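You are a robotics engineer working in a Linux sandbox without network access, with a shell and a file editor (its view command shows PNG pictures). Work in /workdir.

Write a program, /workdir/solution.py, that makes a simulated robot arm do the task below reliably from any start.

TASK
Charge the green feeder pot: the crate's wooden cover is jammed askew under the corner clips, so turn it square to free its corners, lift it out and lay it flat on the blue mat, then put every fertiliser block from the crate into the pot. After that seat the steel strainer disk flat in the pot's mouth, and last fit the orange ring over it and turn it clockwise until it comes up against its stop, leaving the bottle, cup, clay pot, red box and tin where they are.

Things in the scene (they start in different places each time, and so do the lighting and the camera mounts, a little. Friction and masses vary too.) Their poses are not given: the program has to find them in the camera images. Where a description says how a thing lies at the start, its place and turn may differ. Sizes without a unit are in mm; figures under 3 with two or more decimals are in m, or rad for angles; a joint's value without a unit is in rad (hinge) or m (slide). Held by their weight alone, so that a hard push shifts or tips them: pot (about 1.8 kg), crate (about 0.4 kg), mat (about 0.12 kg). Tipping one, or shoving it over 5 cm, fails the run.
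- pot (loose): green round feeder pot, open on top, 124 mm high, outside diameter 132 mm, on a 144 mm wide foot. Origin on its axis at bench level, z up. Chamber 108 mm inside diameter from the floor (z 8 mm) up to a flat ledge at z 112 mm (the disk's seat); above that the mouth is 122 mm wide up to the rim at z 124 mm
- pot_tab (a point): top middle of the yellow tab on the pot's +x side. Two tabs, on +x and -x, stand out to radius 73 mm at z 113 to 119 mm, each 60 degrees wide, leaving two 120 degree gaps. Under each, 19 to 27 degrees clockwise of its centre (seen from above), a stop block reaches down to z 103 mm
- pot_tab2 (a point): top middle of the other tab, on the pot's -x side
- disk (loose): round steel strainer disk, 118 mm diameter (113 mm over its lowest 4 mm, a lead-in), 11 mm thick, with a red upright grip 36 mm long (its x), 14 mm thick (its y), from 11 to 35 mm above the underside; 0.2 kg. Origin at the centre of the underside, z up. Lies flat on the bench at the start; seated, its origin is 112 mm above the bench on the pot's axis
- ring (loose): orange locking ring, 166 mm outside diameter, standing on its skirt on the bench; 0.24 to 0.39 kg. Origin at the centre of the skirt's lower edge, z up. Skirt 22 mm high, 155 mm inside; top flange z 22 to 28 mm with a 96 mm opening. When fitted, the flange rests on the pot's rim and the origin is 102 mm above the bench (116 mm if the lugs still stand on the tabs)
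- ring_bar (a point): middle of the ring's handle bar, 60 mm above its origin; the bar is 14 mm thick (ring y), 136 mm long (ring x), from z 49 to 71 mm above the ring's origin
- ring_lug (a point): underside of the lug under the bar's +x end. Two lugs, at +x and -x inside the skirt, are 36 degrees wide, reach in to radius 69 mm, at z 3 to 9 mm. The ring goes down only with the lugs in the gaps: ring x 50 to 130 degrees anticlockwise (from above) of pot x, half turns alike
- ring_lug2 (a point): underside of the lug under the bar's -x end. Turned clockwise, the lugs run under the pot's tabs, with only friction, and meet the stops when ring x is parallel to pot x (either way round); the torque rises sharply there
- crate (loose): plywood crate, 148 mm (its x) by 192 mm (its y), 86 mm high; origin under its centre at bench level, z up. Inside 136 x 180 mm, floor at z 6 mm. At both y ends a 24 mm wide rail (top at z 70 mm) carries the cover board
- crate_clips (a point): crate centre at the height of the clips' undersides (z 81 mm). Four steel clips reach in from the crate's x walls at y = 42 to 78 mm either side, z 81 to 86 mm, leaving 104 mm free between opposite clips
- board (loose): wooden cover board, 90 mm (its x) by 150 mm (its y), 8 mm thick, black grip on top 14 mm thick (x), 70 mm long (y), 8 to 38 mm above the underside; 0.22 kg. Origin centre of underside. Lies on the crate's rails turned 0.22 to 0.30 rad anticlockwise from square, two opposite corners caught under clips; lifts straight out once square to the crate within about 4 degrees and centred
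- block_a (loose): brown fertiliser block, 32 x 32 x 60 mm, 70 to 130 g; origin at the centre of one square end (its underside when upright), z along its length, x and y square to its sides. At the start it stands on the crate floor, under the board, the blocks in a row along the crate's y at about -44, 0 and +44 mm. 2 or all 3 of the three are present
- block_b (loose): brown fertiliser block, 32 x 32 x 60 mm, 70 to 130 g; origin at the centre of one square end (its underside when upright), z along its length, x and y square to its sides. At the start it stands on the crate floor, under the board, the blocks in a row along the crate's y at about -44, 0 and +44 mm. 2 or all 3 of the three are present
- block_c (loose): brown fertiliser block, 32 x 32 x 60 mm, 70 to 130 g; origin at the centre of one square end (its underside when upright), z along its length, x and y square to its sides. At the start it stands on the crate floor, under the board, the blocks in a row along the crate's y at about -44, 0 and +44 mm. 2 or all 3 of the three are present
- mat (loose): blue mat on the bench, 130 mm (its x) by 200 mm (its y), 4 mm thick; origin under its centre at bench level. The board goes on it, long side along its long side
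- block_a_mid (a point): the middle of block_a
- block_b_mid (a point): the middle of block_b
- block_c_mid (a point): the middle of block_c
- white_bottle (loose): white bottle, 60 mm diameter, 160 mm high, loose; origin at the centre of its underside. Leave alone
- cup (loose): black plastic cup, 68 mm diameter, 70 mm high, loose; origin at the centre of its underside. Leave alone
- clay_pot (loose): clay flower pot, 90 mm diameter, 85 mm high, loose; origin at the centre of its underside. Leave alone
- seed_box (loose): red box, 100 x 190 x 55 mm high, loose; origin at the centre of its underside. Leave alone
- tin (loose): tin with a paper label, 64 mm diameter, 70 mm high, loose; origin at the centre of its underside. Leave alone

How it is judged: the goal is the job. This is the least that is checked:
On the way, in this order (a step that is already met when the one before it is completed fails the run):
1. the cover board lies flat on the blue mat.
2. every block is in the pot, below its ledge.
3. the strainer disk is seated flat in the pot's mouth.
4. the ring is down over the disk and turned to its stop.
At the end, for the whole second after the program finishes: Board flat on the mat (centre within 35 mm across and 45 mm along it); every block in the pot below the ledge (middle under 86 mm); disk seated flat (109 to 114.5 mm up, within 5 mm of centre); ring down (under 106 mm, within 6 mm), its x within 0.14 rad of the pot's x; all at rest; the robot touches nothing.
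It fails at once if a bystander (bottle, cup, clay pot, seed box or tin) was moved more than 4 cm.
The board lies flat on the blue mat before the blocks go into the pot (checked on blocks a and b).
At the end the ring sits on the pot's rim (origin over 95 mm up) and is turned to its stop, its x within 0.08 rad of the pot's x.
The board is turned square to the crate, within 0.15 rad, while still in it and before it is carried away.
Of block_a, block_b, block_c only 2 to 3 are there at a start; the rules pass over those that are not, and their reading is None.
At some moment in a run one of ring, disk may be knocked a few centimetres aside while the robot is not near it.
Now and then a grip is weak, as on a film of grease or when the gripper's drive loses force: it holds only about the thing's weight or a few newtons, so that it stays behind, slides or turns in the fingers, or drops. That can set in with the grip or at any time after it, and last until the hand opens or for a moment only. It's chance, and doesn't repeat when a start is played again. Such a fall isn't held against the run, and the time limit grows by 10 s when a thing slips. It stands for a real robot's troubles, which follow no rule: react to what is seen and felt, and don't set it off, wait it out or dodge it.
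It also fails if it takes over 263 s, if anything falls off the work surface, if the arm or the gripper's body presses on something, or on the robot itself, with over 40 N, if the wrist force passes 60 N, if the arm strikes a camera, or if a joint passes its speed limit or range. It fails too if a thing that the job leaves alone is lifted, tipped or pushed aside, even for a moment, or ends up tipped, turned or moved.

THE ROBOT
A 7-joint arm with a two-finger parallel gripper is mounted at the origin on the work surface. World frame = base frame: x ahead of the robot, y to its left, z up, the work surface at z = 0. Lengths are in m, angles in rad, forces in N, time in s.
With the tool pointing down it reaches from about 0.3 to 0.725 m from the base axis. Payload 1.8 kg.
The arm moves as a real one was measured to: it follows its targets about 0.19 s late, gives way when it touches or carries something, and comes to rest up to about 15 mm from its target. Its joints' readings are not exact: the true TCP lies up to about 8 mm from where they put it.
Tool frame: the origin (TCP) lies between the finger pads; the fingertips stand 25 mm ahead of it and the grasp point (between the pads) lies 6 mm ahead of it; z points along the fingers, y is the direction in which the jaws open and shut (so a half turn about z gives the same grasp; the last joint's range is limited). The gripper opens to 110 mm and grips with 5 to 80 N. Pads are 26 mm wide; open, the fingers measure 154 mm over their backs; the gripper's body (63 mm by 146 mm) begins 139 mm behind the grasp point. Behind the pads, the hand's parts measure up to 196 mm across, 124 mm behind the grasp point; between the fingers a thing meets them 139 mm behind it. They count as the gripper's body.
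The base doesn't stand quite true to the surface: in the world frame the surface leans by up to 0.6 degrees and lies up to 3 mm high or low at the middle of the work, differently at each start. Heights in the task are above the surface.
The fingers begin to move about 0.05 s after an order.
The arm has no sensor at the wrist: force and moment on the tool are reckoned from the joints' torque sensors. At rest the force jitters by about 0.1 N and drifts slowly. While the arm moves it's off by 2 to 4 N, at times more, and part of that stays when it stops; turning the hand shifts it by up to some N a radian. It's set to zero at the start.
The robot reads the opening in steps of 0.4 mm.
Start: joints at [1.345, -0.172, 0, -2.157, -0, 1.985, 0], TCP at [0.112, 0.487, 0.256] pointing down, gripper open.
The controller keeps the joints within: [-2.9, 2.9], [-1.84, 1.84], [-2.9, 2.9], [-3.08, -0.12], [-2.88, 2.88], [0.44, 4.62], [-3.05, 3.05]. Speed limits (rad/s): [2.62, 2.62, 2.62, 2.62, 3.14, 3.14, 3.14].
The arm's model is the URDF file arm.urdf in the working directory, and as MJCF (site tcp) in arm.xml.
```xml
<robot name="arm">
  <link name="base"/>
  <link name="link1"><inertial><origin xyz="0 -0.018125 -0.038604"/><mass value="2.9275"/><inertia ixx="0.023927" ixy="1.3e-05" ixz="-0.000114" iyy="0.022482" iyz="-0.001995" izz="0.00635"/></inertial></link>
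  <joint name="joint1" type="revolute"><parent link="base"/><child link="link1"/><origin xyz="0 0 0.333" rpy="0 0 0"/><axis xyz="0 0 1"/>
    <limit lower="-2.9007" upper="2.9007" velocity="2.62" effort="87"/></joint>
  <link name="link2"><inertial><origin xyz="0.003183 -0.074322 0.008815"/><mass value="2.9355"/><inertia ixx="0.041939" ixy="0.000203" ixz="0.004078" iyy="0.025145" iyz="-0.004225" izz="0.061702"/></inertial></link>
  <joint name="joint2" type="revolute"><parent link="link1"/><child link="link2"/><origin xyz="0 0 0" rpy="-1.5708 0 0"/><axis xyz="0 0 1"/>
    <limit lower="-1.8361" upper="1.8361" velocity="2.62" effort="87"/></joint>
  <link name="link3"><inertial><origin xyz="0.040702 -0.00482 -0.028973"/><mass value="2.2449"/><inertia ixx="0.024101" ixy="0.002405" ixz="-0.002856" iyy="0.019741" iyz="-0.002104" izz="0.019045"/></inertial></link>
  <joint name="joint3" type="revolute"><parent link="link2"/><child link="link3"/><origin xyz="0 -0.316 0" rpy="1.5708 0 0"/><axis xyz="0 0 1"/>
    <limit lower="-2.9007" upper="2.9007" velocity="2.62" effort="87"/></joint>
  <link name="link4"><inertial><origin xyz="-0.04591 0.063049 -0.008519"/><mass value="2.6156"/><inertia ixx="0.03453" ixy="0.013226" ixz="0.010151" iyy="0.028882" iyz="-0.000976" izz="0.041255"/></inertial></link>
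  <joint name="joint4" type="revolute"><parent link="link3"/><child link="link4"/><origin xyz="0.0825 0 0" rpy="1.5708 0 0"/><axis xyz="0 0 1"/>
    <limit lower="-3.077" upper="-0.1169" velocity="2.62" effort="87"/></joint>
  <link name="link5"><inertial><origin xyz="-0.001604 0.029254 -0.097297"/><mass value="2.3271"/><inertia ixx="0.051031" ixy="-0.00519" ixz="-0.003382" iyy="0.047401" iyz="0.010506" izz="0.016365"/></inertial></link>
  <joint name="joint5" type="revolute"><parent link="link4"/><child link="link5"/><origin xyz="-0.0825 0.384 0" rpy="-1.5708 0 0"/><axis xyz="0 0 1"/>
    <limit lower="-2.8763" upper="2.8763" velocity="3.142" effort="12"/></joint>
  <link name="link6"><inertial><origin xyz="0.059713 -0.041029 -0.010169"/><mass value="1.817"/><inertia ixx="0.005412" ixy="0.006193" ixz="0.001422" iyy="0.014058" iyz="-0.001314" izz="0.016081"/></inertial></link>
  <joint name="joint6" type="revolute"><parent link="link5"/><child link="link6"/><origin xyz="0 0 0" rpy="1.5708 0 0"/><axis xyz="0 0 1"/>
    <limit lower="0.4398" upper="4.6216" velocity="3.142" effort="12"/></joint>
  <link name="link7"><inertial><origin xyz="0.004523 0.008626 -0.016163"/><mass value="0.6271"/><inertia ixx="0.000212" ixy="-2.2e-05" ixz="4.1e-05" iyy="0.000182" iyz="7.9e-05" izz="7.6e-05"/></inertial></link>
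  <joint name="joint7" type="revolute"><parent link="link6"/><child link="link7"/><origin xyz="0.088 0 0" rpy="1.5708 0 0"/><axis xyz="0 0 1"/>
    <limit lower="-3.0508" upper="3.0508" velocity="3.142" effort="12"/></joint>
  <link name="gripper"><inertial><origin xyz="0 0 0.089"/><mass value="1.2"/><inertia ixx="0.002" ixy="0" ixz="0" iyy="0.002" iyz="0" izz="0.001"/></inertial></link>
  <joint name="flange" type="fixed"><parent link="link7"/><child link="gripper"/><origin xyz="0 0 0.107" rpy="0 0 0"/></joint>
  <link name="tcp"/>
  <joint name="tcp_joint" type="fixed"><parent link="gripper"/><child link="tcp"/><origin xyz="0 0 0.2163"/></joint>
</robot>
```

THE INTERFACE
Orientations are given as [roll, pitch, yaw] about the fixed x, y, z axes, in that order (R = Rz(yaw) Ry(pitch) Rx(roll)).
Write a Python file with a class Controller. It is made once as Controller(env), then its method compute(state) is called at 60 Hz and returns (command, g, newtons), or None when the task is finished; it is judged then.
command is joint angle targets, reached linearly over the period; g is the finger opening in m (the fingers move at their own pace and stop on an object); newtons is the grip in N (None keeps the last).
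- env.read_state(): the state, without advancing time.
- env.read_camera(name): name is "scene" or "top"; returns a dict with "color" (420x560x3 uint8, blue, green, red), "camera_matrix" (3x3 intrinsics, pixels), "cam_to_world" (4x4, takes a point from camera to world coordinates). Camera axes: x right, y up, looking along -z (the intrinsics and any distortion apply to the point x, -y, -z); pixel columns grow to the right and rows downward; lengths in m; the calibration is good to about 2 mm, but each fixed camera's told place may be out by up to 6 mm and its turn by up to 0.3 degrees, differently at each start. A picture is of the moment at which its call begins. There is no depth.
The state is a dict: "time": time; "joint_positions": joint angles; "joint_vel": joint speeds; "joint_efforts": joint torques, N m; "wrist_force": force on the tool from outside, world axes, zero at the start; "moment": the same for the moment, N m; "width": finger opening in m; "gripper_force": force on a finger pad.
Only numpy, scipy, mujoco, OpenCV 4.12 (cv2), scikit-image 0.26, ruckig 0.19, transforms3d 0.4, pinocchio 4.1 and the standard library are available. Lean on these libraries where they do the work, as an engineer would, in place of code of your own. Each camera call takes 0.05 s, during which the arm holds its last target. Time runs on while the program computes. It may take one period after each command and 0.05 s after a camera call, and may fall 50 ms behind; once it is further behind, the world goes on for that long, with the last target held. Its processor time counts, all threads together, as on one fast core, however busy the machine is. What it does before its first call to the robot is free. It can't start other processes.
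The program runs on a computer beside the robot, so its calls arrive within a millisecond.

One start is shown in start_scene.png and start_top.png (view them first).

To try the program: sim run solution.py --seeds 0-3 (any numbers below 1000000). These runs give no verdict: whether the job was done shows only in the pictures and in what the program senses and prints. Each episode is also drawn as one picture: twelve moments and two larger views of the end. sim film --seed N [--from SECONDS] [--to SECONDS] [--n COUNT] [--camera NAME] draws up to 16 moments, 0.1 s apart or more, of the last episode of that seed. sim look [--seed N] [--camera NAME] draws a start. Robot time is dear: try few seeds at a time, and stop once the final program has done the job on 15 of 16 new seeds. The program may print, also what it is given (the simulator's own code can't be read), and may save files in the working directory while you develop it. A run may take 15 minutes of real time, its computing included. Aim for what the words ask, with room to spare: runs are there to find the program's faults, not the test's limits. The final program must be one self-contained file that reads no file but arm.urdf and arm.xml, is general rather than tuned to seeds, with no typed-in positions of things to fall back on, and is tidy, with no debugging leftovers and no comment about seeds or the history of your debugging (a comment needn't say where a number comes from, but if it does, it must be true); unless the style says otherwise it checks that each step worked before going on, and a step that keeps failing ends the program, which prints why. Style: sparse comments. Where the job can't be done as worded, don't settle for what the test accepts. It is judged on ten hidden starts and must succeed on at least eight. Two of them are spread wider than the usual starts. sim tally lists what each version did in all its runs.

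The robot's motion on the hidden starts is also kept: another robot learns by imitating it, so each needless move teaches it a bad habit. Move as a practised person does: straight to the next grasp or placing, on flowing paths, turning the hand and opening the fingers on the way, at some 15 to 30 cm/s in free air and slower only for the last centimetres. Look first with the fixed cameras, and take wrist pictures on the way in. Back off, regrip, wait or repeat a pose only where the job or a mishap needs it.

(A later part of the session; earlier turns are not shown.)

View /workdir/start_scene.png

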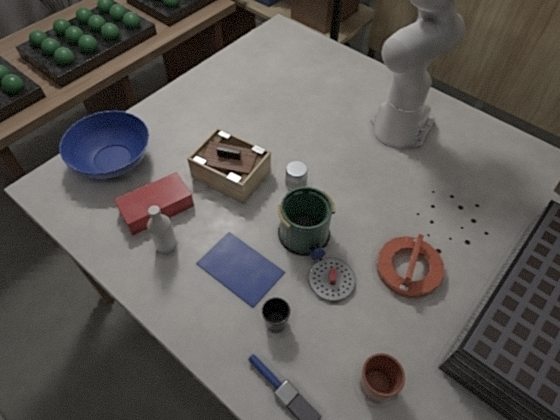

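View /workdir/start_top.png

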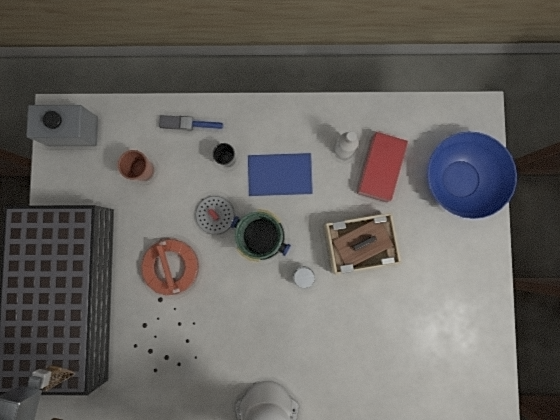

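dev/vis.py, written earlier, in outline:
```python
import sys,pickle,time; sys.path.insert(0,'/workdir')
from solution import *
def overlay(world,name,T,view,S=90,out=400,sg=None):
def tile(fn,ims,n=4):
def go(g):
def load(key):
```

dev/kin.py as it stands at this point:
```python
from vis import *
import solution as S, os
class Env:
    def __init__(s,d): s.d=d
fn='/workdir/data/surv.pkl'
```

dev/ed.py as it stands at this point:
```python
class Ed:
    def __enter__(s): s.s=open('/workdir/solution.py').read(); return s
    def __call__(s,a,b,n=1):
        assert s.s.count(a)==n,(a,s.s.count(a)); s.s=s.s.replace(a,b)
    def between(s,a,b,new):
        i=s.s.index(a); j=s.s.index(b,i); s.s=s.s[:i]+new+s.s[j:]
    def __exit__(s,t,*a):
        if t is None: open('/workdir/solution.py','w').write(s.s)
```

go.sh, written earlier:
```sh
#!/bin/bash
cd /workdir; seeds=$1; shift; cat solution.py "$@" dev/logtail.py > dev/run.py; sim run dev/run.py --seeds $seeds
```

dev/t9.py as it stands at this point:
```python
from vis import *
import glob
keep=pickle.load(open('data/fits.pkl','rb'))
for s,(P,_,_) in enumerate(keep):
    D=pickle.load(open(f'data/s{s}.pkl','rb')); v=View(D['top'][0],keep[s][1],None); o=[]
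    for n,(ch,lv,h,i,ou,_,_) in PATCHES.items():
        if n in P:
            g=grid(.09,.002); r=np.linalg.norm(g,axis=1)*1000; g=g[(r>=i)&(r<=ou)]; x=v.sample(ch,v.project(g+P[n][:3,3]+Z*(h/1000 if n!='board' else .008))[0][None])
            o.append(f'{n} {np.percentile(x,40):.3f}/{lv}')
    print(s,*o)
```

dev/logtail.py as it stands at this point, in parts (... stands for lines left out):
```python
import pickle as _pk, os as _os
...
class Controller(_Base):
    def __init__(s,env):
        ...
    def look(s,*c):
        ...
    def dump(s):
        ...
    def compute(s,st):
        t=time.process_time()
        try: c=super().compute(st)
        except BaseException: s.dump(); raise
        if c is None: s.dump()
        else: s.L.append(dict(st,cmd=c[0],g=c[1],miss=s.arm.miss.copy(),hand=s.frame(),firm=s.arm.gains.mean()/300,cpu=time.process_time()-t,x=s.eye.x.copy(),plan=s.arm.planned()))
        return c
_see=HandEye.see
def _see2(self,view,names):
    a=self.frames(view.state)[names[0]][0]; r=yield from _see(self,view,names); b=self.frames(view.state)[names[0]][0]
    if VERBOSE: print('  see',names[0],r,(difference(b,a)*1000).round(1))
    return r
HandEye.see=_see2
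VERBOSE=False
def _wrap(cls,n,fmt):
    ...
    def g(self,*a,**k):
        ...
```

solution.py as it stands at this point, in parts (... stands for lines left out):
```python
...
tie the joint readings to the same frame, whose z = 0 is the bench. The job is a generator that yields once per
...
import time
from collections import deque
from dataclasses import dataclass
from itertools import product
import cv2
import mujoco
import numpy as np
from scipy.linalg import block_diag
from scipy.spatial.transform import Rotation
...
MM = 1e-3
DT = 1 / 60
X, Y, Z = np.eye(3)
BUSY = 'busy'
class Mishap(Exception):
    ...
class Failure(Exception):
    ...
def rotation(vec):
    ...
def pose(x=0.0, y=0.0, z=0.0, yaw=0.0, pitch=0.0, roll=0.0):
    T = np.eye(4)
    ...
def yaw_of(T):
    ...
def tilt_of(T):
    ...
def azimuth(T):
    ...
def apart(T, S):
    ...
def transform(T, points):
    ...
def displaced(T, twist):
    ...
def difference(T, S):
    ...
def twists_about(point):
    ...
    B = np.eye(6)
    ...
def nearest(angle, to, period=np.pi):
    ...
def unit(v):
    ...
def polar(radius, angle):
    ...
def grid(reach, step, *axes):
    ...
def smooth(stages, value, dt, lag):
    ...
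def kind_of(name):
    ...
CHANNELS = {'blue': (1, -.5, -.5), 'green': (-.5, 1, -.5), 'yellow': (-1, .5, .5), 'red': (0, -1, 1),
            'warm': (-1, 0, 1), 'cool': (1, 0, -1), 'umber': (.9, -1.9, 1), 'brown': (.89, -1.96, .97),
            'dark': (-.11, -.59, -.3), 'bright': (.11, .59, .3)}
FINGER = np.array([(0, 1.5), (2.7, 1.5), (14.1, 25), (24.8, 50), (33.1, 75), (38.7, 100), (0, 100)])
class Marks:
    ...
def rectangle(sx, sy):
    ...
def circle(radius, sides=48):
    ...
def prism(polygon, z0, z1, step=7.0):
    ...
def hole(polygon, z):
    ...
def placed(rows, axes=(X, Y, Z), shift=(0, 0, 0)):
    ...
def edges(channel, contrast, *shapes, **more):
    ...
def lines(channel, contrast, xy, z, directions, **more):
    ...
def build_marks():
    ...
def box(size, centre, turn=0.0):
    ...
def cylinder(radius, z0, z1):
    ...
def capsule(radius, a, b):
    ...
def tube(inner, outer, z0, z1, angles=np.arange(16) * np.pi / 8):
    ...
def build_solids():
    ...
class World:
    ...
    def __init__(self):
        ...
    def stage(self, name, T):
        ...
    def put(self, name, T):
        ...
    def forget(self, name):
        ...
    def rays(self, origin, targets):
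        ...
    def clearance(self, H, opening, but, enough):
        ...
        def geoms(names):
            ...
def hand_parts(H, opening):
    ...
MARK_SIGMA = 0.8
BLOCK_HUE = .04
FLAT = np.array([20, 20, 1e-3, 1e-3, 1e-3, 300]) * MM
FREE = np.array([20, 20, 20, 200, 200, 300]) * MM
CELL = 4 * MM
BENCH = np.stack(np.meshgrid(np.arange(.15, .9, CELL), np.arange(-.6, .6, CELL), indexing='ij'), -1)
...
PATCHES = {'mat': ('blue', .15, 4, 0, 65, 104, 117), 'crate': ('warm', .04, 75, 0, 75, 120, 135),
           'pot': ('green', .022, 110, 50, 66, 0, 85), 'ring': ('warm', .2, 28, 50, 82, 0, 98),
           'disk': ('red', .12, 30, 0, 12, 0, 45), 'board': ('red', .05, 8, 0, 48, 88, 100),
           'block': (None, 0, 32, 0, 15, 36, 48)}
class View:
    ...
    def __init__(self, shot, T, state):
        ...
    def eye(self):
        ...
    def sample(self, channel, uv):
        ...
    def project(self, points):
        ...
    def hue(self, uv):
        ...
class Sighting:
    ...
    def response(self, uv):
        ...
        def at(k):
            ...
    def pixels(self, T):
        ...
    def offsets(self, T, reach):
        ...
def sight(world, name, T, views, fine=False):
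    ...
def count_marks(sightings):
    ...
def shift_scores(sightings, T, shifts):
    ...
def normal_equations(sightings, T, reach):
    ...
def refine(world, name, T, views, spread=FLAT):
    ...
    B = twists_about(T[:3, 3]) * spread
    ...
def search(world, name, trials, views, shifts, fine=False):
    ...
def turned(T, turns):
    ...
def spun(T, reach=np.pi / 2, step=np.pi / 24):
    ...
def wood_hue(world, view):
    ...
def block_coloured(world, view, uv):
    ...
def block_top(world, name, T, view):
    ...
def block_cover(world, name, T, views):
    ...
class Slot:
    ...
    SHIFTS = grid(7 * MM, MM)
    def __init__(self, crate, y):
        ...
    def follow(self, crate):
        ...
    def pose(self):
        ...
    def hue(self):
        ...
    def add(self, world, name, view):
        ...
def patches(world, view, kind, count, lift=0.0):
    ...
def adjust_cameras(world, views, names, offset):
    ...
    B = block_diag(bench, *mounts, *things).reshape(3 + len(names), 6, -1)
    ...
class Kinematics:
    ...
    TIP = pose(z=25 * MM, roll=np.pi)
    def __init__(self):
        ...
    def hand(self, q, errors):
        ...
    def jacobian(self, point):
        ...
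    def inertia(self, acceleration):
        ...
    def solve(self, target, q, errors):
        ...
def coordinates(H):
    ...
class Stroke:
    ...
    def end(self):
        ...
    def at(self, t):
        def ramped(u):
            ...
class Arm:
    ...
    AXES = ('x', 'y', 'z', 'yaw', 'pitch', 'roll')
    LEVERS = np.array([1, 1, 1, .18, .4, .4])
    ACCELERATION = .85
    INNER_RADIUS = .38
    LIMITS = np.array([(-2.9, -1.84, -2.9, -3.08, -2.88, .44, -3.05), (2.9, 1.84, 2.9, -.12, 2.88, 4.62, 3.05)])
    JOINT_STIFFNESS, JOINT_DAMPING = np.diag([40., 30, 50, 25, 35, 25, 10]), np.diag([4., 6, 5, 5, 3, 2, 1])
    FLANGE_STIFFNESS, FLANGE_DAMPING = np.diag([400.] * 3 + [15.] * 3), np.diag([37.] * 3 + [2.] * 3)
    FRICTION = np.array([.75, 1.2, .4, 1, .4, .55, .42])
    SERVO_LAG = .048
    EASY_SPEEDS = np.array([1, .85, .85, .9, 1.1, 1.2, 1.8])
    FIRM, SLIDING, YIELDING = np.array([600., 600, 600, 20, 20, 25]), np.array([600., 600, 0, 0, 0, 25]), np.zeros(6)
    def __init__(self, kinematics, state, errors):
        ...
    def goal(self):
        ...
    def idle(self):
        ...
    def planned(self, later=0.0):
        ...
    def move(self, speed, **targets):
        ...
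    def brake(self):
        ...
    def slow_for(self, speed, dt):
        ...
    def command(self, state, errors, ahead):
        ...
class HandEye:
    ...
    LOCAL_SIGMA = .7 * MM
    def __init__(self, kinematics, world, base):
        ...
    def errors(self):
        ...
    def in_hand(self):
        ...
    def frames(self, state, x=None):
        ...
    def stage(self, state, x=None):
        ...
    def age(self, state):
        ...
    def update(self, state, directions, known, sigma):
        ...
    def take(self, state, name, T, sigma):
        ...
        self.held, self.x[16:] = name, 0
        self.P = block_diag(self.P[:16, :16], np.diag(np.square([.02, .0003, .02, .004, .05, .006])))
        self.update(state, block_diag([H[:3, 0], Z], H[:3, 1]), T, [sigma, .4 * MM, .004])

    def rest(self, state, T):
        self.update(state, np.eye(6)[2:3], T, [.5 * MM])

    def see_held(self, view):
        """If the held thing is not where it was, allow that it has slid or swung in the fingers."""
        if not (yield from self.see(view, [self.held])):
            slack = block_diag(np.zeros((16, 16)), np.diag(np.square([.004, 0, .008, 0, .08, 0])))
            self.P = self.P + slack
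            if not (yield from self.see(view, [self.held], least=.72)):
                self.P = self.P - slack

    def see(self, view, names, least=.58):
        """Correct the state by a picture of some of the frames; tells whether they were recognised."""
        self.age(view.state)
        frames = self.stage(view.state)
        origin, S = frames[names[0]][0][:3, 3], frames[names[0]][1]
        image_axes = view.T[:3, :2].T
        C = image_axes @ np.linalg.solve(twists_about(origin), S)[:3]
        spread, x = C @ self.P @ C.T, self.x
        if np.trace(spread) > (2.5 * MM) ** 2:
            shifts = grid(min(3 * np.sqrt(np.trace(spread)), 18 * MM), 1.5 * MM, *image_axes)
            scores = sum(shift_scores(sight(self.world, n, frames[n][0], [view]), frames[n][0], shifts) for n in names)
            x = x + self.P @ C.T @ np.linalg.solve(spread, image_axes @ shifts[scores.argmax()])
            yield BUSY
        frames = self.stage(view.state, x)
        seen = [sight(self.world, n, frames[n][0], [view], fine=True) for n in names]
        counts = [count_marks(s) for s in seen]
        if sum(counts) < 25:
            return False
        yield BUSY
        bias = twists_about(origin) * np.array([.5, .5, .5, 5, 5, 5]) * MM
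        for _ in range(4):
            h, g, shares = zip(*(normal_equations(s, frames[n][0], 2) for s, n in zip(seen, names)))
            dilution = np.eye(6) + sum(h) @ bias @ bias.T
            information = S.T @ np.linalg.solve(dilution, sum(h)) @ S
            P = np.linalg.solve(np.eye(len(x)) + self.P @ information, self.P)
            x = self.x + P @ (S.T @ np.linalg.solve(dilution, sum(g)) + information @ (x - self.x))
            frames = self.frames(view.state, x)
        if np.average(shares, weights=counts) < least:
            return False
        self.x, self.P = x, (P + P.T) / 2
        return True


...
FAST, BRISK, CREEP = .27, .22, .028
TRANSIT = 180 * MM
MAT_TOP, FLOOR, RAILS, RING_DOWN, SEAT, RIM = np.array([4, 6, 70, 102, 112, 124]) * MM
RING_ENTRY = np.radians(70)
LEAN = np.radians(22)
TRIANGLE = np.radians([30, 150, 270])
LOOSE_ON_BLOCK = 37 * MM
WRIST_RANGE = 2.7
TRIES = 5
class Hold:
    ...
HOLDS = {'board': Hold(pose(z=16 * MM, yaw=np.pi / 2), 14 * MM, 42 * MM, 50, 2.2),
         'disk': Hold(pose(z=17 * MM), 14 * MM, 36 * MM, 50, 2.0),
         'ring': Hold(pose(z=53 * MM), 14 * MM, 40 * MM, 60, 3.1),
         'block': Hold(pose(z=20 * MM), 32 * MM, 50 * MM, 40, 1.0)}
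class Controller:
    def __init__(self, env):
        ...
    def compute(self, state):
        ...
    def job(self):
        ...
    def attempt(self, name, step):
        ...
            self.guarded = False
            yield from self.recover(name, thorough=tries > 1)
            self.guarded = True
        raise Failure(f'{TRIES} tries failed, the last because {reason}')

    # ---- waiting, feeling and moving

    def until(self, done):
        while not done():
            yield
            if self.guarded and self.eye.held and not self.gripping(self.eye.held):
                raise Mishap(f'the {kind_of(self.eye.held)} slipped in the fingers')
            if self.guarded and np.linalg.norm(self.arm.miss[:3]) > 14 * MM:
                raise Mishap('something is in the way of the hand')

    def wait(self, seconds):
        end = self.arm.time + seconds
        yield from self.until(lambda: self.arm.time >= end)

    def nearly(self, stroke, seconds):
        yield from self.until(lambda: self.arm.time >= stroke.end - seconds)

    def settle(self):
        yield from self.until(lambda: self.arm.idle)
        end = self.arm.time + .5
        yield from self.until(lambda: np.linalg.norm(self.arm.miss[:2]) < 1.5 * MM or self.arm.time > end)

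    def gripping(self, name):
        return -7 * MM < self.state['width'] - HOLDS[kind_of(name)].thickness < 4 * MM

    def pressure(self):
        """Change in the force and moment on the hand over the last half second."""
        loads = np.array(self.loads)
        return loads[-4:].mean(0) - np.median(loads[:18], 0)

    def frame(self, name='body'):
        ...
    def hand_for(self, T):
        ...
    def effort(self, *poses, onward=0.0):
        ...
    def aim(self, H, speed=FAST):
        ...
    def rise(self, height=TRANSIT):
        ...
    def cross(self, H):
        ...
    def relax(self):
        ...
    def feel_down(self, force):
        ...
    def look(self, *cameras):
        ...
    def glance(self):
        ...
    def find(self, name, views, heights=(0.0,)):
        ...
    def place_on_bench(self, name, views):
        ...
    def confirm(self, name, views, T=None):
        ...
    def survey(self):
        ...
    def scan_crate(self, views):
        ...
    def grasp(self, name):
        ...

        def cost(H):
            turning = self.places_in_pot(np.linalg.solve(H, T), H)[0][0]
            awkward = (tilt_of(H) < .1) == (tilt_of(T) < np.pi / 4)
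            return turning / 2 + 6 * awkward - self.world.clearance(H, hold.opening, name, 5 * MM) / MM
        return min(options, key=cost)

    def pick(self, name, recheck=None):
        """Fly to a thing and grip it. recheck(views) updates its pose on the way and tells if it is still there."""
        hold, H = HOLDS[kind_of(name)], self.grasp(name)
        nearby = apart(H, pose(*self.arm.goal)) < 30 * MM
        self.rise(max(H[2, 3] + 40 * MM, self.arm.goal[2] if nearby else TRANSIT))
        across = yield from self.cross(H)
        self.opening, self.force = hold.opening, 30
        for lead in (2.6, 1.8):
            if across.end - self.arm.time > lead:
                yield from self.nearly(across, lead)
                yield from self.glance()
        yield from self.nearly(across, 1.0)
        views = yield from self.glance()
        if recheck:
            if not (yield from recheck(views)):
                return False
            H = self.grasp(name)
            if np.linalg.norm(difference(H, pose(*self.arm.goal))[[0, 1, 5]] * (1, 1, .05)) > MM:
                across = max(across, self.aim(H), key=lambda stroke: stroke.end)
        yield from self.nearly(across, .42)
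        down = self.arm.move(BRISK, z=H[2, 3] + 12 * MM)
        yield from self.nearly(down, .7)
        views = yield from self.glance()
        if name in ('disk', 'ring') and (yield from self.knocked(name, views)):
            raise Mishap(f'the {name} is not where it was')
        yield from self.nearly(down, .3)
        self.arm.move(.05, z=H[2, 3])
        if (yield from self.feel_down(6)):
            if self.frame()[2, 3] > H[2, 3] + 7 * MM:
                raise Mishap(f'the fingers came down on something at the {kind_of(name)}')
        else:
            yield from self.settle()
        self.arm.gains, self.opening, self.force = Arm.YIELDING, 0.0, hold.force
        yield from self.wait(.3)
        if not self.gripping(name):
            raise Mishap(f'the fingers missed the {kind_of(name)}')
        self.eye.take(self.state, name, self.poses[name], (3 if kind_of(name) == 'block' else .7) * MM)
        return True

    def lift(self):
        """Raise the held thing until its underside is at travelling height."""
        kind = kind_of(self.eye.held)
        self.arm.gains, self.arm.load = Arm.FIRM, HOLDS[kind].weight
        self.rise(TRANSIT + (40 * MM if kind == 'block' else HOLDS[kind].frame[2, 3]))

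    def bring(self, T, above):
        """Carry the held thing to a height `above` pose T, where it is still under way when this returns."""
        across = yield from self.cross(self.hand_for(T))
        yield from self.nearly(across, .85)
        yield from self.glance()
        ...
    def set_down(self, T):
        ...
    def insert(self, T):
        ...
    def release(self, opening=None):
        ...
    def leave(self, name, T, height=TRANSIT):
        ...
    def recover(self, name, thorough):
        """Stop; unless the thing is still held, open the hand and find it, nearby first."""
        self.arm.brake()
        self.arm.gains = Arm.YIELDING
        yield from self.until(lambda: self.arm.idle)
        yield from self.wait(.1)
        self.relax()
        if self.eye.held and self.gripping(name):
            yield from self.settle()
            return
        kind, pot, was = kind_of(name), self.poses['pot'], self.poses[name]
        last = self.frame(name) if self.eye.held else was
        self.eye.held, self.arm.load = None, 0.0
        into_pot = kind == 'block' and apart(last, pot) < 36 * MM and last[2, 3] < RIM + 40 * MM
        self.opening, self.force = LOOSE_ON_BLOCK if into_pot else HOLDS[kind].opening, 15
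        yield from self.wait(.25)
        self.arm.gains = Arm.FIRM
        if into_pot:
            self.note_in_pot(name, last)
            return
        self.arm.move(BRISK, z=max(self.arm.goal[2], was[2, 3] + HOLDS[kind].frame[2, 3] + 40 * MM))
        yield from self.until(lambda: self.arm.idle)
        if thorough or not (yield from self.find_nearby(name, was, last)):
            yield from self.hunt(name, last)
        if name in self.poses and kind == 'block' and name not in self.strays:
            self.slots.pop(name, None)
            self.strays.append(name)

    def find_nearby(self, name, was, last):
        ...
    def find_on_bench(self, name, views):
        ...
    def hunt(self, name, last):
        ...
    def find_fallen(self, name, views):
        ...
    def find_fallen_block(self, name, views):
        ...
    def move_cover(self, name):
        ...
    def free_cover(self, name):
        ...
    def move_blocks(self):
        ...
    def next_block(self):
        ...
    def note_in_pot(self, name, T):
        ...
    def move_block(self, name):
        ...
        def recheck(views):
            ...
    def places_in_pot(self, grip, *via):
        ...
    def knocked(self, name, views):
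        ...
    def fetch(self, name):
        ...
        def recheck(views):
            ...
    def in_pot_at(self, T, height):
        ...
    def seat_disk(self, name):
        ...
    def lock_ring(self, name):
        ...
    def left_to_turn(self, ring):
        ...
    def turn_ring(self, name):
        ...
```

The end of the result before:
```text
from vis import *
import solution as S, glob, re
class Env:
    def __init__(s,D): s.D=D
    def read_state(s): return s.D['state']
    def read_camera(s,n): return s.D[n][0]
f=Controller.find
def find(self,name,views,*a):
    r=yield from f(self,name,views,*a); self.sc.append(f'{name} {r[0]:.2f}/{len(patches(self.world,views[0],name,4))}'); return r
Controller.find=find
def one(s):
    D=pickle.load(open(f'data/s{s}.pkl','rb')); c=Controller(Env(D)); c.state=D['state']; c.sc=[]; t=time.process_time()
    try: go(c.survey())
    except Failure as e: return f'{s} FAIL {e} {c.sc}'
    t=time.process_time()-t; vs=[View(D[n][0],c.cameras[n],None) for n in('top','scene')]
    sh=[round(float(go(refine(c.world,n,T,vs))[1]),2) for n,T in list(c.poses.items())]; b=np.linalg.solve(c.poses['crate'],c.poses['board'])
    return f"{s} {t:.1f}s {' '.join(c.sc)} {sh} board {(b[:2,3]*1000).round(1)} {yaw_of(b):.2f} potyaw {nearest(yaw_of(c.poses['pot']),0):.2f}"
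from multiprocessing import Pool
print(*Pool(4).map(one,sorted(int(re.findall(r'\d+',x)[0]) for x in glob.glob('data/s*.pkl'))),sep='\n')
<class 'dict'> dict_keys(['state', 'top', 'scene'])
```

```bash
cd /workdir && cat > dev/kin.py <<'E'
from vis import *
import solution as S, os
from multiprocessing import Pool
class Env:
    def __init__(s,D): s.D=D
    def read_state(s): return s.D['state']
    def read_camera(s,n): return s.D[n][0]
def surv(s):
    D=pickle.load(open(f'data/s{s}.pkl','rb')); c=Controller(Env(D)); c.state=D['state']; go(c.survey()); return dict(c.poses),c.cameras
if not os.path.exists('data/poses.pk'): pickle.dump(Pool(4).map(surv,range(24)),open('data/poses.pk','wb'))
P=pickle.load(open('data/poses.pk','rb')); E=np.zeros(16)
def one(a):
    s,off,skip=a; S.TRIANGLE=np.radians(np.array([0,120,240])+off)
    c=Controller(None); poses,c.cameras=P[s]
    for n,T in poses.items(): c.world.put(n,T)
    q=np.array([1.345,-.172,0,-2.157,0,1.985,0]); c.arm=Arm(c.kin,dict(time=0,joint_positions=q),E); margin=9; turn=0; worst=0; tt=0; clear=9;cpu=0
    def goto(H):
        nonlocal q,margin,turn,worst,tt
        a=c.arm.settled.copy(); b=coordinates(H); turn+=abs(b[3]-a[3]); up=np.r_[a[:2],.22,a[3:]]; ov=np.r_[b[:2],.22,b[3:]]; tt+=max(np.linalg.norm((a-b)[:2]),abs(b[3]-a[3])*.18)/.27
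        for u,v,n in((a,up,8),(up,ov,40),(ov,b,8)):
            for k in range(1,n+1):
                q=c.kin.solve(pose(*(u+(v-u)*k/n)),q,E); margin=min(margin,(q-Arm.LIMITS[0]).min(),(Arm.LIMITS[1]-q).min())
        worst=max(worst,np.abs(difference(H,c.kin.hand(q,E))).max()); c.arm.settled=b
    H=c.grasp('board'); goto(H); g=np.linalg.solve(H,c.poses['board']); m=c.poses['mat']
    goto(min((m@pose(yaw=t)@np.linalg.inv(g) for t in(0,np.pi)),key=c.effort)); c.world.put('board',m)
    sl=sorted([Slot(c.poses['crate'],y*MM) for y in(-44,0,44)],key=lambda q:-apart(q.centre,c.cameras['scene']))
    for k,x in enumerate(sl):
        if k!=skip: c.world.put(f'block{k}',x.centre)
    top=0
    for k in range(3):
        if k==skip: continue
        n=f'block{k}'; t=time.process_time(); H=c.grasp(n); cpu=max(cpu,time.process_time()-t); clear=min(clear,c.world.clearance(H,.05,n,.005)); goto(H); g=np.linalg.solve(H,c.poses[n]); e,T=c.places_in_pot(g)[0]; top=max(top,e+100*(tilt_of(H)<.1)); goto(T@np.linalg.inv(g)); c.filled.append(T); c.world.forget(n)
    goto(c.grasp('disk'))
    return turn,tt,margin,worst*1000,top,clear*1000,cpu*1000
for off in(0,30,90):
    r=np.array(Pool(4).map(one,[(s,off,k) for s in range(24) for k in(None,s%3)])); print(off,r.mean(0),r.min(0),r.max(0),sep='\n   ')
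E
python dev/kin.py; python - <<'E'
import pickle,numpy as np
P=pickle.load(open('/workdir/data/poses.pk','rb'))
for n in P[0][0]:
    a=np.array([p[0][n][:2,3] for p in P]); print(n,a.min(0).round(2),a.max(0).round(2),np.linalg.norm(a,axis=1).min().round(2),np.linalg.norm(a,axis=1).max().round(2))
E
```

```text
0
   [ 4.563 12.078  0.347  0.045  1.183  5.    24.709]
   [ 2.383  8.583  0.253  0.008  0.536  5.    18.776]
   [10.258 17.134  0.485  0.089  2.074  5.    32.5  ]
30
   [ 4.411 12.051  0.301  0.088  1.083  5.    25.265]
   [ 1.896  8.437  0.253  0.036  0.563  5.    18.423]
   [ 9.107 16.988  0.473  0.12   1.727  5.    33.44 ]
90
   [ 5.462 12.496  0.344  0.086  1.812  5.    21.837]
   [ 2.412  8.529  0.253  0.021  0.544  5.    18.212]
   [10.278 17.782  0.473  0.12   4.332  5.    33.458]
pot [ 0.46 -0.1 ] [0.61 0.16] 0.47 0.62
mat [ 0.57 -0.2 ] [0.71 0.02] 0.6 0.72
ring [0.36 0.19] [0.65 0.37] 0.47 0.7
disk [0.33 0.17] [0.7  0.38] 0.43 0.72
crate [ 0.36 -0.41] [ 0.55 -0.22] 0.45 0.65
board [ 0.36 -0.41] [ 0.56 -0.22] 0.45 0.65
```

```bash
cd /workdir && cat > dev/sl.py <<'E'
from vis import *
for key in sys.argv[1:]:
    L=pickle.load(open(f'data/run_{key}.pkl','rb'))['L']; on=False
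    for i,l in enumerate(L):
        if l['g']==0 and not on: i0=i
        if l['g']>0 and on:
            seg=L[i0:i]; f=np.array([x['gripper_force'] for x in seg]); w=np.array([x['width'] for x in seg]); z=np.array([x['hand'][2,3] for x in seg])
            odd=f[20:].min()<.8*f.max() or np.ptp(w[20:])>.0009
            if odd:
                print(key,'t',round(seg[0]['time'],1),round(seg[-1]['time'],1)); k=max(1,len(seg)//24)
                print('  f',f[::k].round(0)); print('  w',(w[::k]*1000).round(1)); print('  z',((z[::k]-z[0])*1000).round(0)); print('  Fz',np.array([x['wrist_force'][2] for x in seg])[::k].round(1))
        on=l['g']==0
E
python dev/sl.py 465858 484414 494268 474283 474609 449272 474578 493318
```

```text
474283 t 31.9 35.3
  f [ 0.  0. 60. 60. 60. 60. 60. 60. 60. 60. 60. 60. 60. 60. 60. 60. 60. 60. 60. 60. 60. 60. 60. 33. 60.]
  w [40.  20.2 11.6 11.6 11.6 11.6 11.6 11.6 11.6 11.6 11.6 11.6 11.6 11.6 11.6 11.6 11.6 11.6 11.6 11.6 11.6 11.6 11.6 11.6  9.7]
  z [  0.  -0.  -0.   0.   2.  16.  47.  85. 121. 154. 175. 181. 181. 181. 181. 180. 180. 179. 157. 141. 139. 136. 130. 126. 123.]
  Fz [ 0.6  0.7  2.6 -1.1 -4.2 -5.6 -4.1 -2.8 -4.6 -3.2 -3.  -2.5 -4.2 -4.2 -3.  -3.8 -2.6  0.6 -3.6 -3.5 -2.6 -2.  -1.8 -2.2 -3.1]
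474283 t 43.0 45.8
  f [ 0.  0. 60. 43. 38. 38. 38. 38. 38. 38. 38. 38. 38. 38. 38. 38. 38. 38. 38. 38. 38. 38. 38. 38. 38.]
  w [40.  25.8 10.5 11.2 11.2 11.2 11.2 11.2 11.2 11.2 11.2 11.2 11.2 11.2 11.2 11.2 11.2 11.2 11.2 11.2 11.2 11.6 11.6 11.6 11.6]
  z [ 0. -0. -1. -1. -1. -1. -1. -1. -1. -1. -1. -1. -1. -1. -1. -1. -1. -1. -1. -1. -1. -1. -1. -1. -1.]
  Fz [-0.7 -0.4 -0.1 -0.2 -0.4  1.1  1.8  0.9  0.8  0.8  0.2  2.6 -0.1  0.3  1.5 -0.5  0.4  0.2  0.8  1.5 -1.2 -0.7 -0.1  0.4 -0.3]
474609 t 29.4 30.5
  f [ 0.  0.  0.  0.  0. 50. 50. 50. 50. 50. 37. 15. 12. 12. 11. 11. 11. 11. 11. 11. 11.  0.  0.  0.  0.  0.  0.  0.  0.  0.  0.  0.]
  w [35.9 35.9 34.4 26.9 16.1 11.6 11.6 11.6 11.6 11.6 11.2 12.3 12.7 13.1 13.1 13.1 12.7 12.7 12.3 11.6 10.1  4.9  2.6  1.1  0.7  0.4  0.4  0.4  0.4  0.4  0.4  0.4]
  z [ 0. -0. -0. -0. -0. -0. -0. -0. -0. -0. -0. -0. -0.  0.  0.  1.  2.  5.  8. 12. 18. 24. 32. 40. 49. 57. 64. 70. 73. 75. 76. 76.]
  Fz [ 0.6  0.8  1.2  0.8  0.4 -0.1  0.4  0.5  0.4  0.2  0.4  0.6  0.6 -0.4 -1.1 -1.  -1.6 -2.5 -3.2 -4.2 -3.8 -0.3 -1.9 -2.9  0.1  2.9  0.8  1.9  3.3  3.4  1.6  1.1]
474578 t 30.6 41.4
  f [ 0. 40. 40. 40. 40. 40. 40. 40. 40. 40. 40. 40. 40. 40. 48. 48. 43. 40. 40. 40. 40. 40. 40. 40. 40.]
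  w [50.1 29.9 29.9 29.9 29.9 29.9 29.9 29.9 29.9 29.9 29.9 29.9 29.9 29.9 29.9 29.9 29.9 29.9 29.9 29.9 29.9 29.9 29.9 29.9 29.9]
  z [  0.  -0.  67. 167. 175. 173. 173. 174. 174. 174. 174. 173. 135.  91.  51.  43.  44. 102. 173. 174. 174. 173. 123.  73.  26.]
  Fz [ 0.6 -0.4 -0.9  1.6 -0.4 -0.5  0.7  1.4 -0.8  0.6 -0.3  1.3  0.4  1.7  9.7  9.7  2.2 -1.7 -0.2  0.3 -0.5  1.7  0.4  1.8  0. ]
474578 t 51.4 52.4
  f [ 0.  0.  0.  0.  0. 60. 60. 60. 60. 60. 61. 44. 41. 40. 40. 40. 40. 40. 40. 40. 40. 40.  0.  0.  0.  0.  0.  0.  0.  0.  0.]
  w [40.  40.  38.5 31.  20.2 11.6 11.6 11.6 11.6 11.6 10.5 10.8 11.2 11.2 11.2 11.2 10.8 10.8 10.8 10.5  9.7  8.2  4.5  2.2  1.1  0.4  0.4  0.4  0.4  0.4  0.4]
  z [ 0. -0. -0. -0. -0. -0. -0. -0. -0. -0. -0. -0. -0.  0.  0.  1.  2.  4.  7. 11. 16. 22. 30. 39. 47. 56. 63. 68. 71. 73. 74.]
  Fz [ 0.5  0.4  1.   0.3 -0.  -0.8  0.9  0.9  0.8  0.6  0.   0.  -1.8 -3.4 -4.2 -4.2 -4.8 -5.7 -7.8 -7.2 -5.8 -5.6 -3.3 -0.9  0.6  0.3  1.2  1.6  1.3  1.3  0.6]
493318 t 21.7 26.4
  f [ 0. 40. 40. 40. 40. 40. 40. 40. 40.  9. 40. 40. 40. 40. 40. 40. 40. 40. 40. 40. 40. 40. 40. 40. 40. 40.]
  w [50.1 29.9 29.9 29.9 29.9 29.9 29.9 29.9 29.9 31.4 28.8 28.8 28.8 28.8 28.8 28.8 28.8 28.8 28.8 28.8 28.8 28.8 28.8 28.8 28.8 28.8]
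  z [  0.  -0.  -0.   2.  30.  80. 141. 170. 175. 174. 174. 174. 174. 174. 173. 173. 173. 156. 126. 106.  85.  65.  45.  26.  21.  17.]
  Fz [-1.1 -1.4 -2.3 -5.4 -4.6 -2.  -2.5 -1.3 -1.2 -1.3 -3.1 -2.3 -4.1 -2.3 -3.6 -3.7 -1.4 -0.9 -2.1 -1.3 -1.8 -1.7 -3.  -3.3 -1.1 -1.5]
493318 t 29.2 30.3
  f [ 0.  0.  0.  0.  0. 50. 50. 50. 50. 50. 50. 20. 16. 15. 15. 15. 15. 15. 15. 15. 14.  0.  0.  0.  0.  0.  0.  0.  0.  0.  0.]
  w [35.9 35.9 34.4 26.9 16.1 10.5 10.5 10.5 10.5 10.5 10.5 12.  12.3 12.7 12.7 12.3 12.3 12.3 12.  11.2  9.   4.5  2.2  1.1  0.4  0.4  0.4  0.4  0.4  0.4  0.4]
  z [ 0. -0. -0. -0. -0. -0. -0. -0. -0. -0. -0. -0. -0. -0.  0.  1.  2.  4.  7. 12. 17. 24. 31. 40. 48. 56. 62. 66. 69. 70. 70.]
  Fz [ 0.1 -0.3  0.1  0.4 -0.1 -0.5 -0.8 -0.7 -0.6 -0.6 -0.3 -0.1 -0.  -1.1 -2.  -2.3 -4.  -5.8 -6.  -6.3 -3.6 -4.5 -4.4 -2.7 -1.   0.7  0.3  1.8  1.8  0.5 -0.6]
```

```bash
cd /workdir && python - <<'E'
import sys; sys.path.insert(0,'dev')
from ed import Ed
with Ed() as r:
    r.between("    def see_held(","    def see(self",'''    def loosen(self, share):
        self.P[16:, 16:] += share * np.diag(np.square([.004, 0, .008, 0, .08, 0]))

    def see_held(self, view):
        """If the held thing is not where it was, allow that it has slid or swung in the fingers."""
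        if not (yield from self.see(view, [self.held])):
            self.loosen(1)
            if not (yield from self.see(view, [self.held], least=.72)):
                self.loosen(-1)

''')
    r('''            if self.guarded and self.eye.held and not self.gripping''','''            if self.eye.held and self.state['gripper_force'] < .8 * HOLDS[kind_of(self.eye.held)].force:
                self.force = 80
                self.eye.loosen(.03)
            if self.guarded and self.eye.held and not self.gripping''')
E
cat > dev/fault.py <<'E'

# ---- dev fault injection: PLAN = [(kind, condition)], each fires once, in order
_B0=Controller
class Controller(_B0):
    def __init__(s,env):
        super().__init__(env); s.todo=list(PLAN); s.end=-1; s.gap=0
    def compute(s,st):
        c=super().compute(st)
        if c is None: return c
        h=s.eye.held
        if s.todo and h and kind_of(h)==s.todo[0][0] and st['time']>s.end+1:
            T=s.frame(h); p=s.poses; d=dict(z=T[2,3],frm=apart(T,p[h]),pot=apart(T,p['pot']),mat=apart(T,p['mat']),n=len(s.filled),vz=s.arm.planned(.02)[2]-s.arm.planned()[2])
            if eval(s.todo[0][1],d): print('FAULT',s.todo.pop(0),np.round(T[:3,3],3)); s.end=st['time']+.25; s.gap=HOLDS[kind_of(h)].thickness+.002
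        return (c[0],s.gap,c[2]) if st['time']<s.end else c
E
cat > dev/pa.py <<'E'
PLAN=[('board','frm>.15'),('block','frm>.15'),('disk','frm>.1'),('ring','frm>.06')]
E
sed -i 's/^_wrap(HandEye.*$//' dev/logtail.py; cat >> dev/logtail.py <<'E'
_wrap(HandEye,'see',lambda s,a,r:None if r and len(a)>1 and len(a[1])>0 else (a[1][0],r))
E
time dev/go.sh 10 dev/pa.py dev/fault.py
```

```text
seed 10: stopped at 66.45 s: the program stopped with an error, or used up its computing time (66.45 s, 0.78 s of it while the program computed)
  peaks (forces smoothed over 0.04 s; joint_speed as a share of its limit): {'wrist_N': 6.36, 'joint_speed': 0.62}
  printed:
    Traceback (most recent call last):
      File "/workdir/dev/run.py", line 1619, in compute
        try: c=super().compute(st)
               ~~~~~~~~~~~~~~~^^^^
      File "/workdir/dev/run.py", line 1595, in compute
        c=super().compute(st)
      File "/workdir/dev/run.py", line 943, in compute
        while next(self.steps) == BUSY and (self.arm is None or time.process_time() - began < .008):
              ~~~~^^^^^^^^^^^^
      File "/workdir/dev/run.py", line 958, in job
        yield from self.attempt('ring', self.lock_ring)
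      File "/workdir/dev/run.py", line 966, in attempt
        return (yield from step(name))
                ^^^^^^^^^^^^^^^^^^^^^
      File "/workdir/dev/run.py", line 1556, in lock_ring
        yield from self.bring(T, RIM - RING_DOWN + 18 * MM)
      File "/workdir/dev/run.py", line 1218, in bring
        yield from self.glance()
      File "/workdir/dev/run.py", line 1073, in glance
        yield from self.eye.see_held(views[0])
      File "/workdir/dev/run.py", line 862, in see_held
        if not (yield from self.see(view, [self.held], least=.72)):
                ^^^^^^^^^^^^^^^^^^^^^^^^^^^^^^^^^^^^^^^^^^^^^^^^^
      File "/workdir/dev/run.py", line 1635, in g
        r=yield from f(self,*a,**k); m=fmt(self,a,r)
                     ~^^^^^^^^^^^^^
    TypeError: _see2() got an unexpected keyword argument 'least'
    [5.6]   pick board True 0.012 [  0.8  -0.  -15.3]
    [8.1] FAULT ('board', 'frm>.15') [ 0.64  -0.21   0.183]
    [8.5] Trying again: the board slipped in the fingers
    [9.7]   find_nearby board False
    [15.4]   find_fallen board True [ 0.704 -0.163  0.004] tilt 0.0
    [19.1]   pick board True 0.0116 [  0.    0.  -15.6]
    [21.6]   set_down board 0.0002 off [ 0.6 -0.1]
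    [22.3]   scan_crate 0:0.077/49[1. 1.] 1:-0.002/49[-0. -1.] 2:0.069/49[-2.  1.]
    [23.1]   scan_crate 0:0.075/97[-1.  2.] 1:-0.002/49[-0. -1.] 2:0.066/95[-1.  1.]
    [25.1]   pick block0 True 0.0299 [ 6.8  0.  -7.8]
    [25.8]   scan_crate 1:-0.009/98[0. 0.] 2:0.064/141[-1.  1.]
    [26.7] FAULT ('block', 'frm>.15') [ 0.541 -0.209  0.21 ]
    [27.1] Trying again: the block slipped in the fingers
    [28.3]   find_nearby block0 False
    [31.8]   find_fallen_block block0 True [ 0.678 -0.019  0.016] tilt 1.5708
    [33.5]   scan_crate 1:-0.010/147[0. 0.] 2:0.063/187[0. 2.]
    [35.5]   pick block2 True 0.0295 [-7.2  0.  -8. ]
    [35.9] Trying again: the block slipped in the fingers
    [37.1]   find_nearby block2 True [ 0.527 -0.276  0.036] tilt 0.0
    [37.2]   scan_crate 1:-0.011/195[0. 1.]
    [38.4]   pick block2 True 0.0295 [-7.6 -0.  -8.5]
    [39.1]   scan_crate 1:-0.008/238[0. 1.]
    [42.4]   release block in-hand fix [-0.2  0.   0.4  0.3 -0.   0.1]
    [42.5]   scan_crate 1:-0.008/336[-1.  2.]
    [44.3]   scan_crate 1:-0.009/385[2. 4.]
    [46.4]   pick block0 True 0.0295 [-0.4 -0.   7.4]
    [47.2]   scan_crate 1:-0.009/385[2. 4.]
    [49.7]   release block in-hand fix [-1.8  0.  -0.1 -0.2 -0.   0.5]
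    [49.8]   scan_crate 1:-0.009/483[2. 4.]
    [52.8]   pick disk True 0.0108 [ -0.3   0.  -16.6]
    [54.3] FAULT ('disk', 'frm>.1') [0.562 0.203 0.182]
    [54.6] Trying again: the disk slipped in the fingers
    [56.0]   find_on_bench disk True [0.555 0.152 0.   ] tilt 0.0
    [56.0]   find_nearby disk True [0.555 0.152 0.   ] tilt 0.0
    [58.2]   pick disk True 0.0108 [ -0.5   0.  -16.3]
    [61.3]   set_down disk 0.001 off [ 0.9 -0.6]
    [61.9]   confirm ring False
    [62.0]   find_on_bench ring True [0.42  0.316 0.   ] tilt 0.0
    [62.0] The ring has been moved
    [64.7]   pick ring True 0.0105 [ -0.7  -0.  -52.5]
    [66.0] FAULT ('ring', 'frm>.06') [0.442 0.259 0.182]
    [66.5]   see ring False
    [66.5] log 475057
seed 10 drawn, picture: /workdir/pics/film_39_10.png
1 run

real	3m47.608s
user	0m0.063s
sys	0m0.041s
```

```bash
cd /workdir && sed -i 's/def _see2(self,view,names):/def _see2(self,view,names,**k):/; s/_see(self,view,names);/_see(self,view,names,**k);/' dev/logtail.py; sed -i 's/^_wrap(HandEye.*$/_wrap(HandEye,"see",lambda s,a,r:None if r else (a[1][0],r))/' dev/logtail.py; python dev/sl.py 475057; sim film --seed 10 --from 26 --to 50 --n 16 --camera scene
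```

View /workdir/pics/film_39_10.png

```text
475057 t 35.2 36.3
  f [ 0.  0.  0.  0. 30. 40. 40. 40. 40. 40. 12.  5.  4.  3.  3.  3.  3.  3.  3.  3.  3.  2.  0.  0.  0.  0.  0.  0.  0.  0.  0.  0.  0.  0.]
  w [50.1 50.1 48.2 40.8 30.3 29.9 29.9 29.9 29.9 29.5 31.  31.8 31.8 31.8 31.8 31.8 31.8 31.8 31.8 31.4 30.7 27.3 14.2  7.1  3.4  1.9  0.7  0.4  0.4  0.4  0.4  0.4  0.4  0.4]
  z [ 0. -0. -0. -0. -0. -0. -0. -0. -0. -0. -0. -0. -0. -0.  0.  1.  2.  5.  8. 13. 18. 25. 32. 40. 49. 57. 65. 73. 78. 83. 86. 87. 87. 87.]
  Fz [ 0.9  1.4  1.4  1.4  1.9  0.6  0.7  0.6  1.1  1.3  1.3  1.5  1.3  0.7  0.4 -0.6 -1.7 -2.4 -2.4 -1.3 -2.5 -1.5 -2.2 -1.4 -1.2  0.2  1.8  3.3  2.3  2.7  2.4  1.5  0.3 -0.7]
picture: /workdir/pics/part_1_10.png
```

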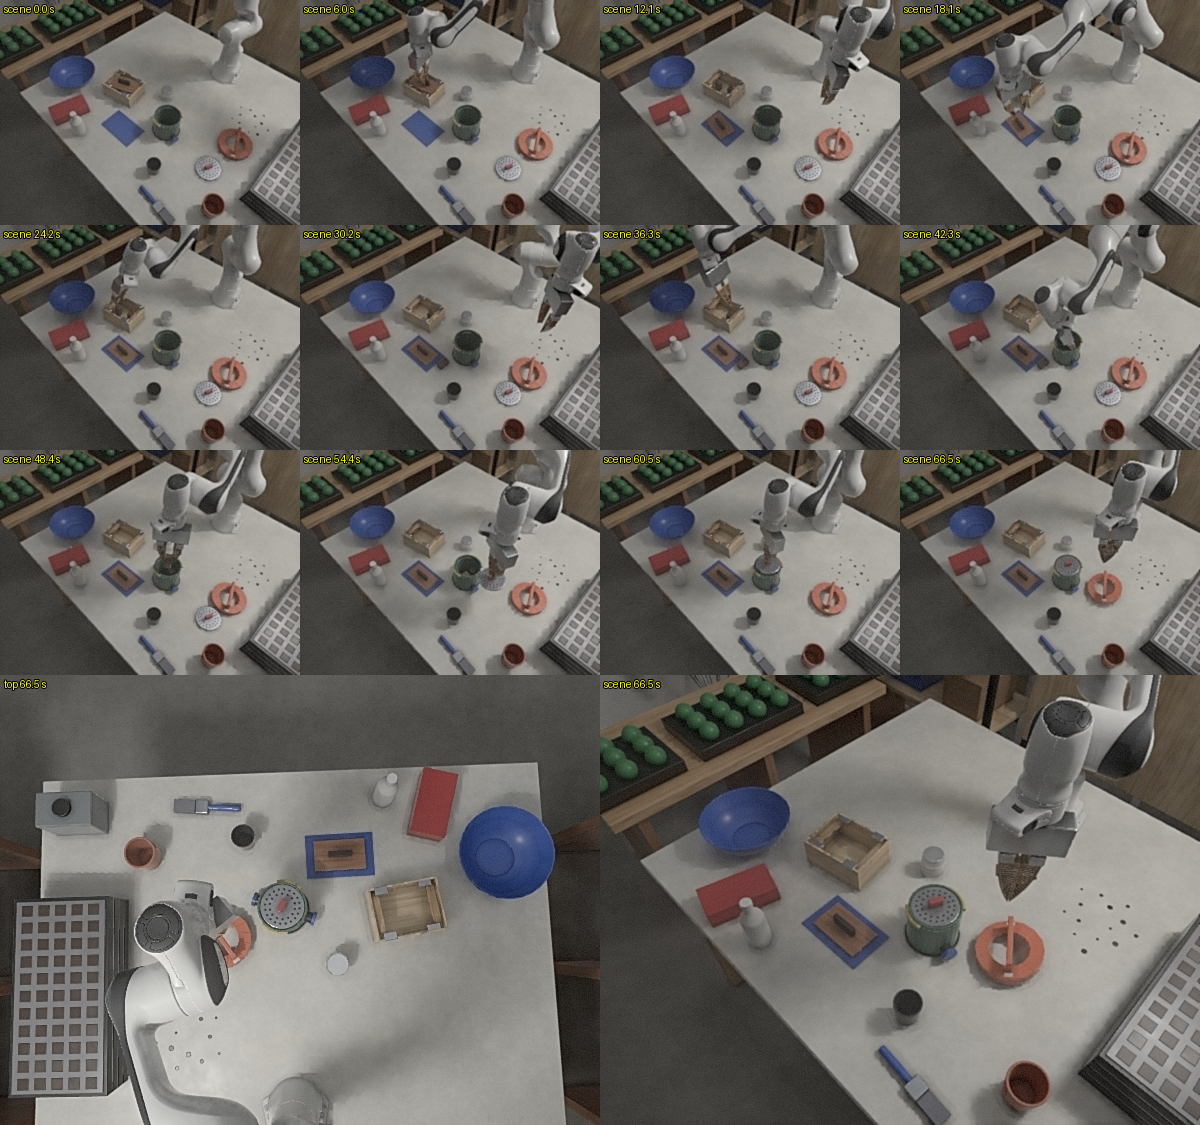

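```bash
cd /workdir && python - <<'E'
import sys; sys.path.insert(0,'dev')
from ed import Ed
with Ed() as r:
    r.between("    def until(self","    def wait(",'''    def until(self, done):
        while not done():
            yield
            held = self.eye.held
            if held and self.weak():
                self.eye.loosen(.03)
            if not self.guarded:
                continue
            if held and not self.gripping(held):
                raise Mishap(f'the {kind_of(held)} slipped out of the fingers')
            if held and self.weak() and self.unmoved():
                raise Mishap(f'the grip on the {kind_of(held)} has gone weak')
            if np.linalg.norm(self.arm.miss[:3]) > 14 * MM:
                raise Mishap('something is in the way of the hand')

''')
    r('''    def pressure(self):''','''    def weak(self):
        return self.state['gripper_force'] < .8 * self.force

    def unmoved(self):
        """Whether the held thing is still about where it was gripped."""
        return np.linalg.norm((self.frame(self.eye.held) - self.poses[self.eye.held])[:3, 3]) < 15 * MM

    def pressure(self):''')
    r.between("    def pick(","    def lift(",'''    def pick(self, name, recheck=None):
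        """Grip a thing. recheck(views) updates its pose on the way and tells if it is still there."""
        H = self.grasp(name)
        there = (np.abs(difference(H, pose(*self.arm.goal))) < np.repeat([4 * MM, .1], 3)).all()
        if not there and not (yield from self.approach(name, H, recheck)):
            return False
        self.arm.gains, self.opening, self.force = Arm.YIELDING, 0.0, HOLDS[kind_of(name)].force
        yield from self.wait(.3)
        if not self.gripping(name):
            raise Mishap(f'the fingers missed the {kind_of(name)}')
        self.eye.take(self.state, name, self.poses[name], (3 if kind_of(name) == 'block' else .7) * MM)
        return True

    def approach(self, name, H, recheck):
        nearby = apart(H, pose(*self.arm.goal)) < 30 * MM
        self.rise(max(H[2, 3] + 40 * MM, self.arm.goal[2] if nearby else TRANSIT))
        across = yield from self.cross(H)
        self.opening, self.force = HOLDS[kind_of(name)].opening, 30
        for lead in (2.6, 1.8):
            if across.end - self.arm.time > lead:
                yield from self.nearly(across, lead)
                yield from self.glance()
        yield from self.nearly(across, 1.0)
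        views = yield from self.glance()
        if recheck:
            if not (yield from recheck(views)):
                return False
            H = self.grasp(name)
            if np.linalg.norm(difference(H, pose(*self.arm.goal))[[0, 1, 5]] * (1, 1, .05)) > MM:
                across = max(across, self.aim(H), key=lambda stroke: stroke.end)
        yield from self.nearly(across, .42)
        down = self.arm.move(BRISK, z=H[2, 3] + 12 * MM)
        yield from self.nearly(down, .7)
        views = yield from self.glance()
        if name in ('disk', 'ring') and (yield from self.knocked(name, views)):
            raise Mishap(f'the {name} is not where it was')
        yield from self.nearly(down, .3)
        self.arm.move(.05, z=H[2, 3])
        if not (yield from self.feel_down(6)):
            yield from self.settle()
        elif self.frame()[2, 3] > H[2, 3] + 7 * MM:
            raise Mishap(f'the fingers came down on something at the {kind_of(name)}')
        return True

''')
    r('''        if self.eye.held and self.gripping(name):
            yield from self.settle()
            return
''','''        if self.eye.held and self.gripping(name):
            if self.weak() and self.unmoved():
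                self.arm.gains, self.arm.load = Arm.FIRM, 0.0
                self.arm.move(.06, z=self.arm.goal[2] + (self.poses[name] - self.frame(name))[2, 3])
                yield from self.settle()
                yield from self.release(HOLDS[kind_of(name)].thickness + 6 * MM)
            else:
                yield from self.settle()
            return
''')
E
cat > dev/pa.py <<'E'
PLAN=[('board','z>.13'),('block','z>.12'),('block','pot<.05 and z>.18'),('disk','pot<.03'),('ring','pot<.03')]
E
time dev/go.sh 11 dev/pa.py dev/fault.py
```

```text
seed 11: ran (31.32 s, 0.38 s of it while the program computed)
  peaks (forces smoothed over 0.04 s; joint_speed as a share of its limit): {'wrist_N': 6.38, 'joint_speed': 0.34}
  printed:
    [5.0]   pick board True 0.0116 [  0.5  -0.  -15.1]
    [7.2] FAULT ('board', 'z>.13') [ 0.386 -0.327  0.133]
    [7.6] Trying again: the board slipped out of the fingers
    [8.8]   find_nearby board True [ 0.388 -0.327  0.07 ] tilt 0.0
    [10.4]   pick board True 0.0116 [ -0.3   0.  -15.5]
    [15.3]   set_down board 0.0002 off [ 0.7 -0.3]
    [16.0]   scan_crate 0:0.102/98[ 1. -4.] 1:0.107/49[ 1. -0.] 2:0.002/49[ 1. -1.]
    [17.7]   scan_crate 0:0.093/137[ 1. -4.] 1:0.107/49[ 1. -0.] 2:0.002/49[ 2. -1.]
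    [19.6]   pick block0 True 0.0299 [ 6.7 -0.  -7.7]
    [20.3]   scan_crate 1:0.109/98[ 1. -0.] 2:0.002/49[ 4. -2.]
    [20.3] FAULT ('block', 'z>.12') [ 0.358 -0.371  0.132]
    [20.6] Trying again: the block slipped out of the fingers
    [21.8]   find_nearby block0 False
    [25.3]   find_fallen_block block0 False
    [30.0]   find_fallen_block block0 False
    [30.0] Stopped: the block was lost and cannot be found in a pose that can be gripped
    [30.0] log 476659
seed 11 drawn, picture: /workdir/pics/film_40_11.png
1 run

real	1m41.721s
user	0m0.069s
sys	0m0.027s
```

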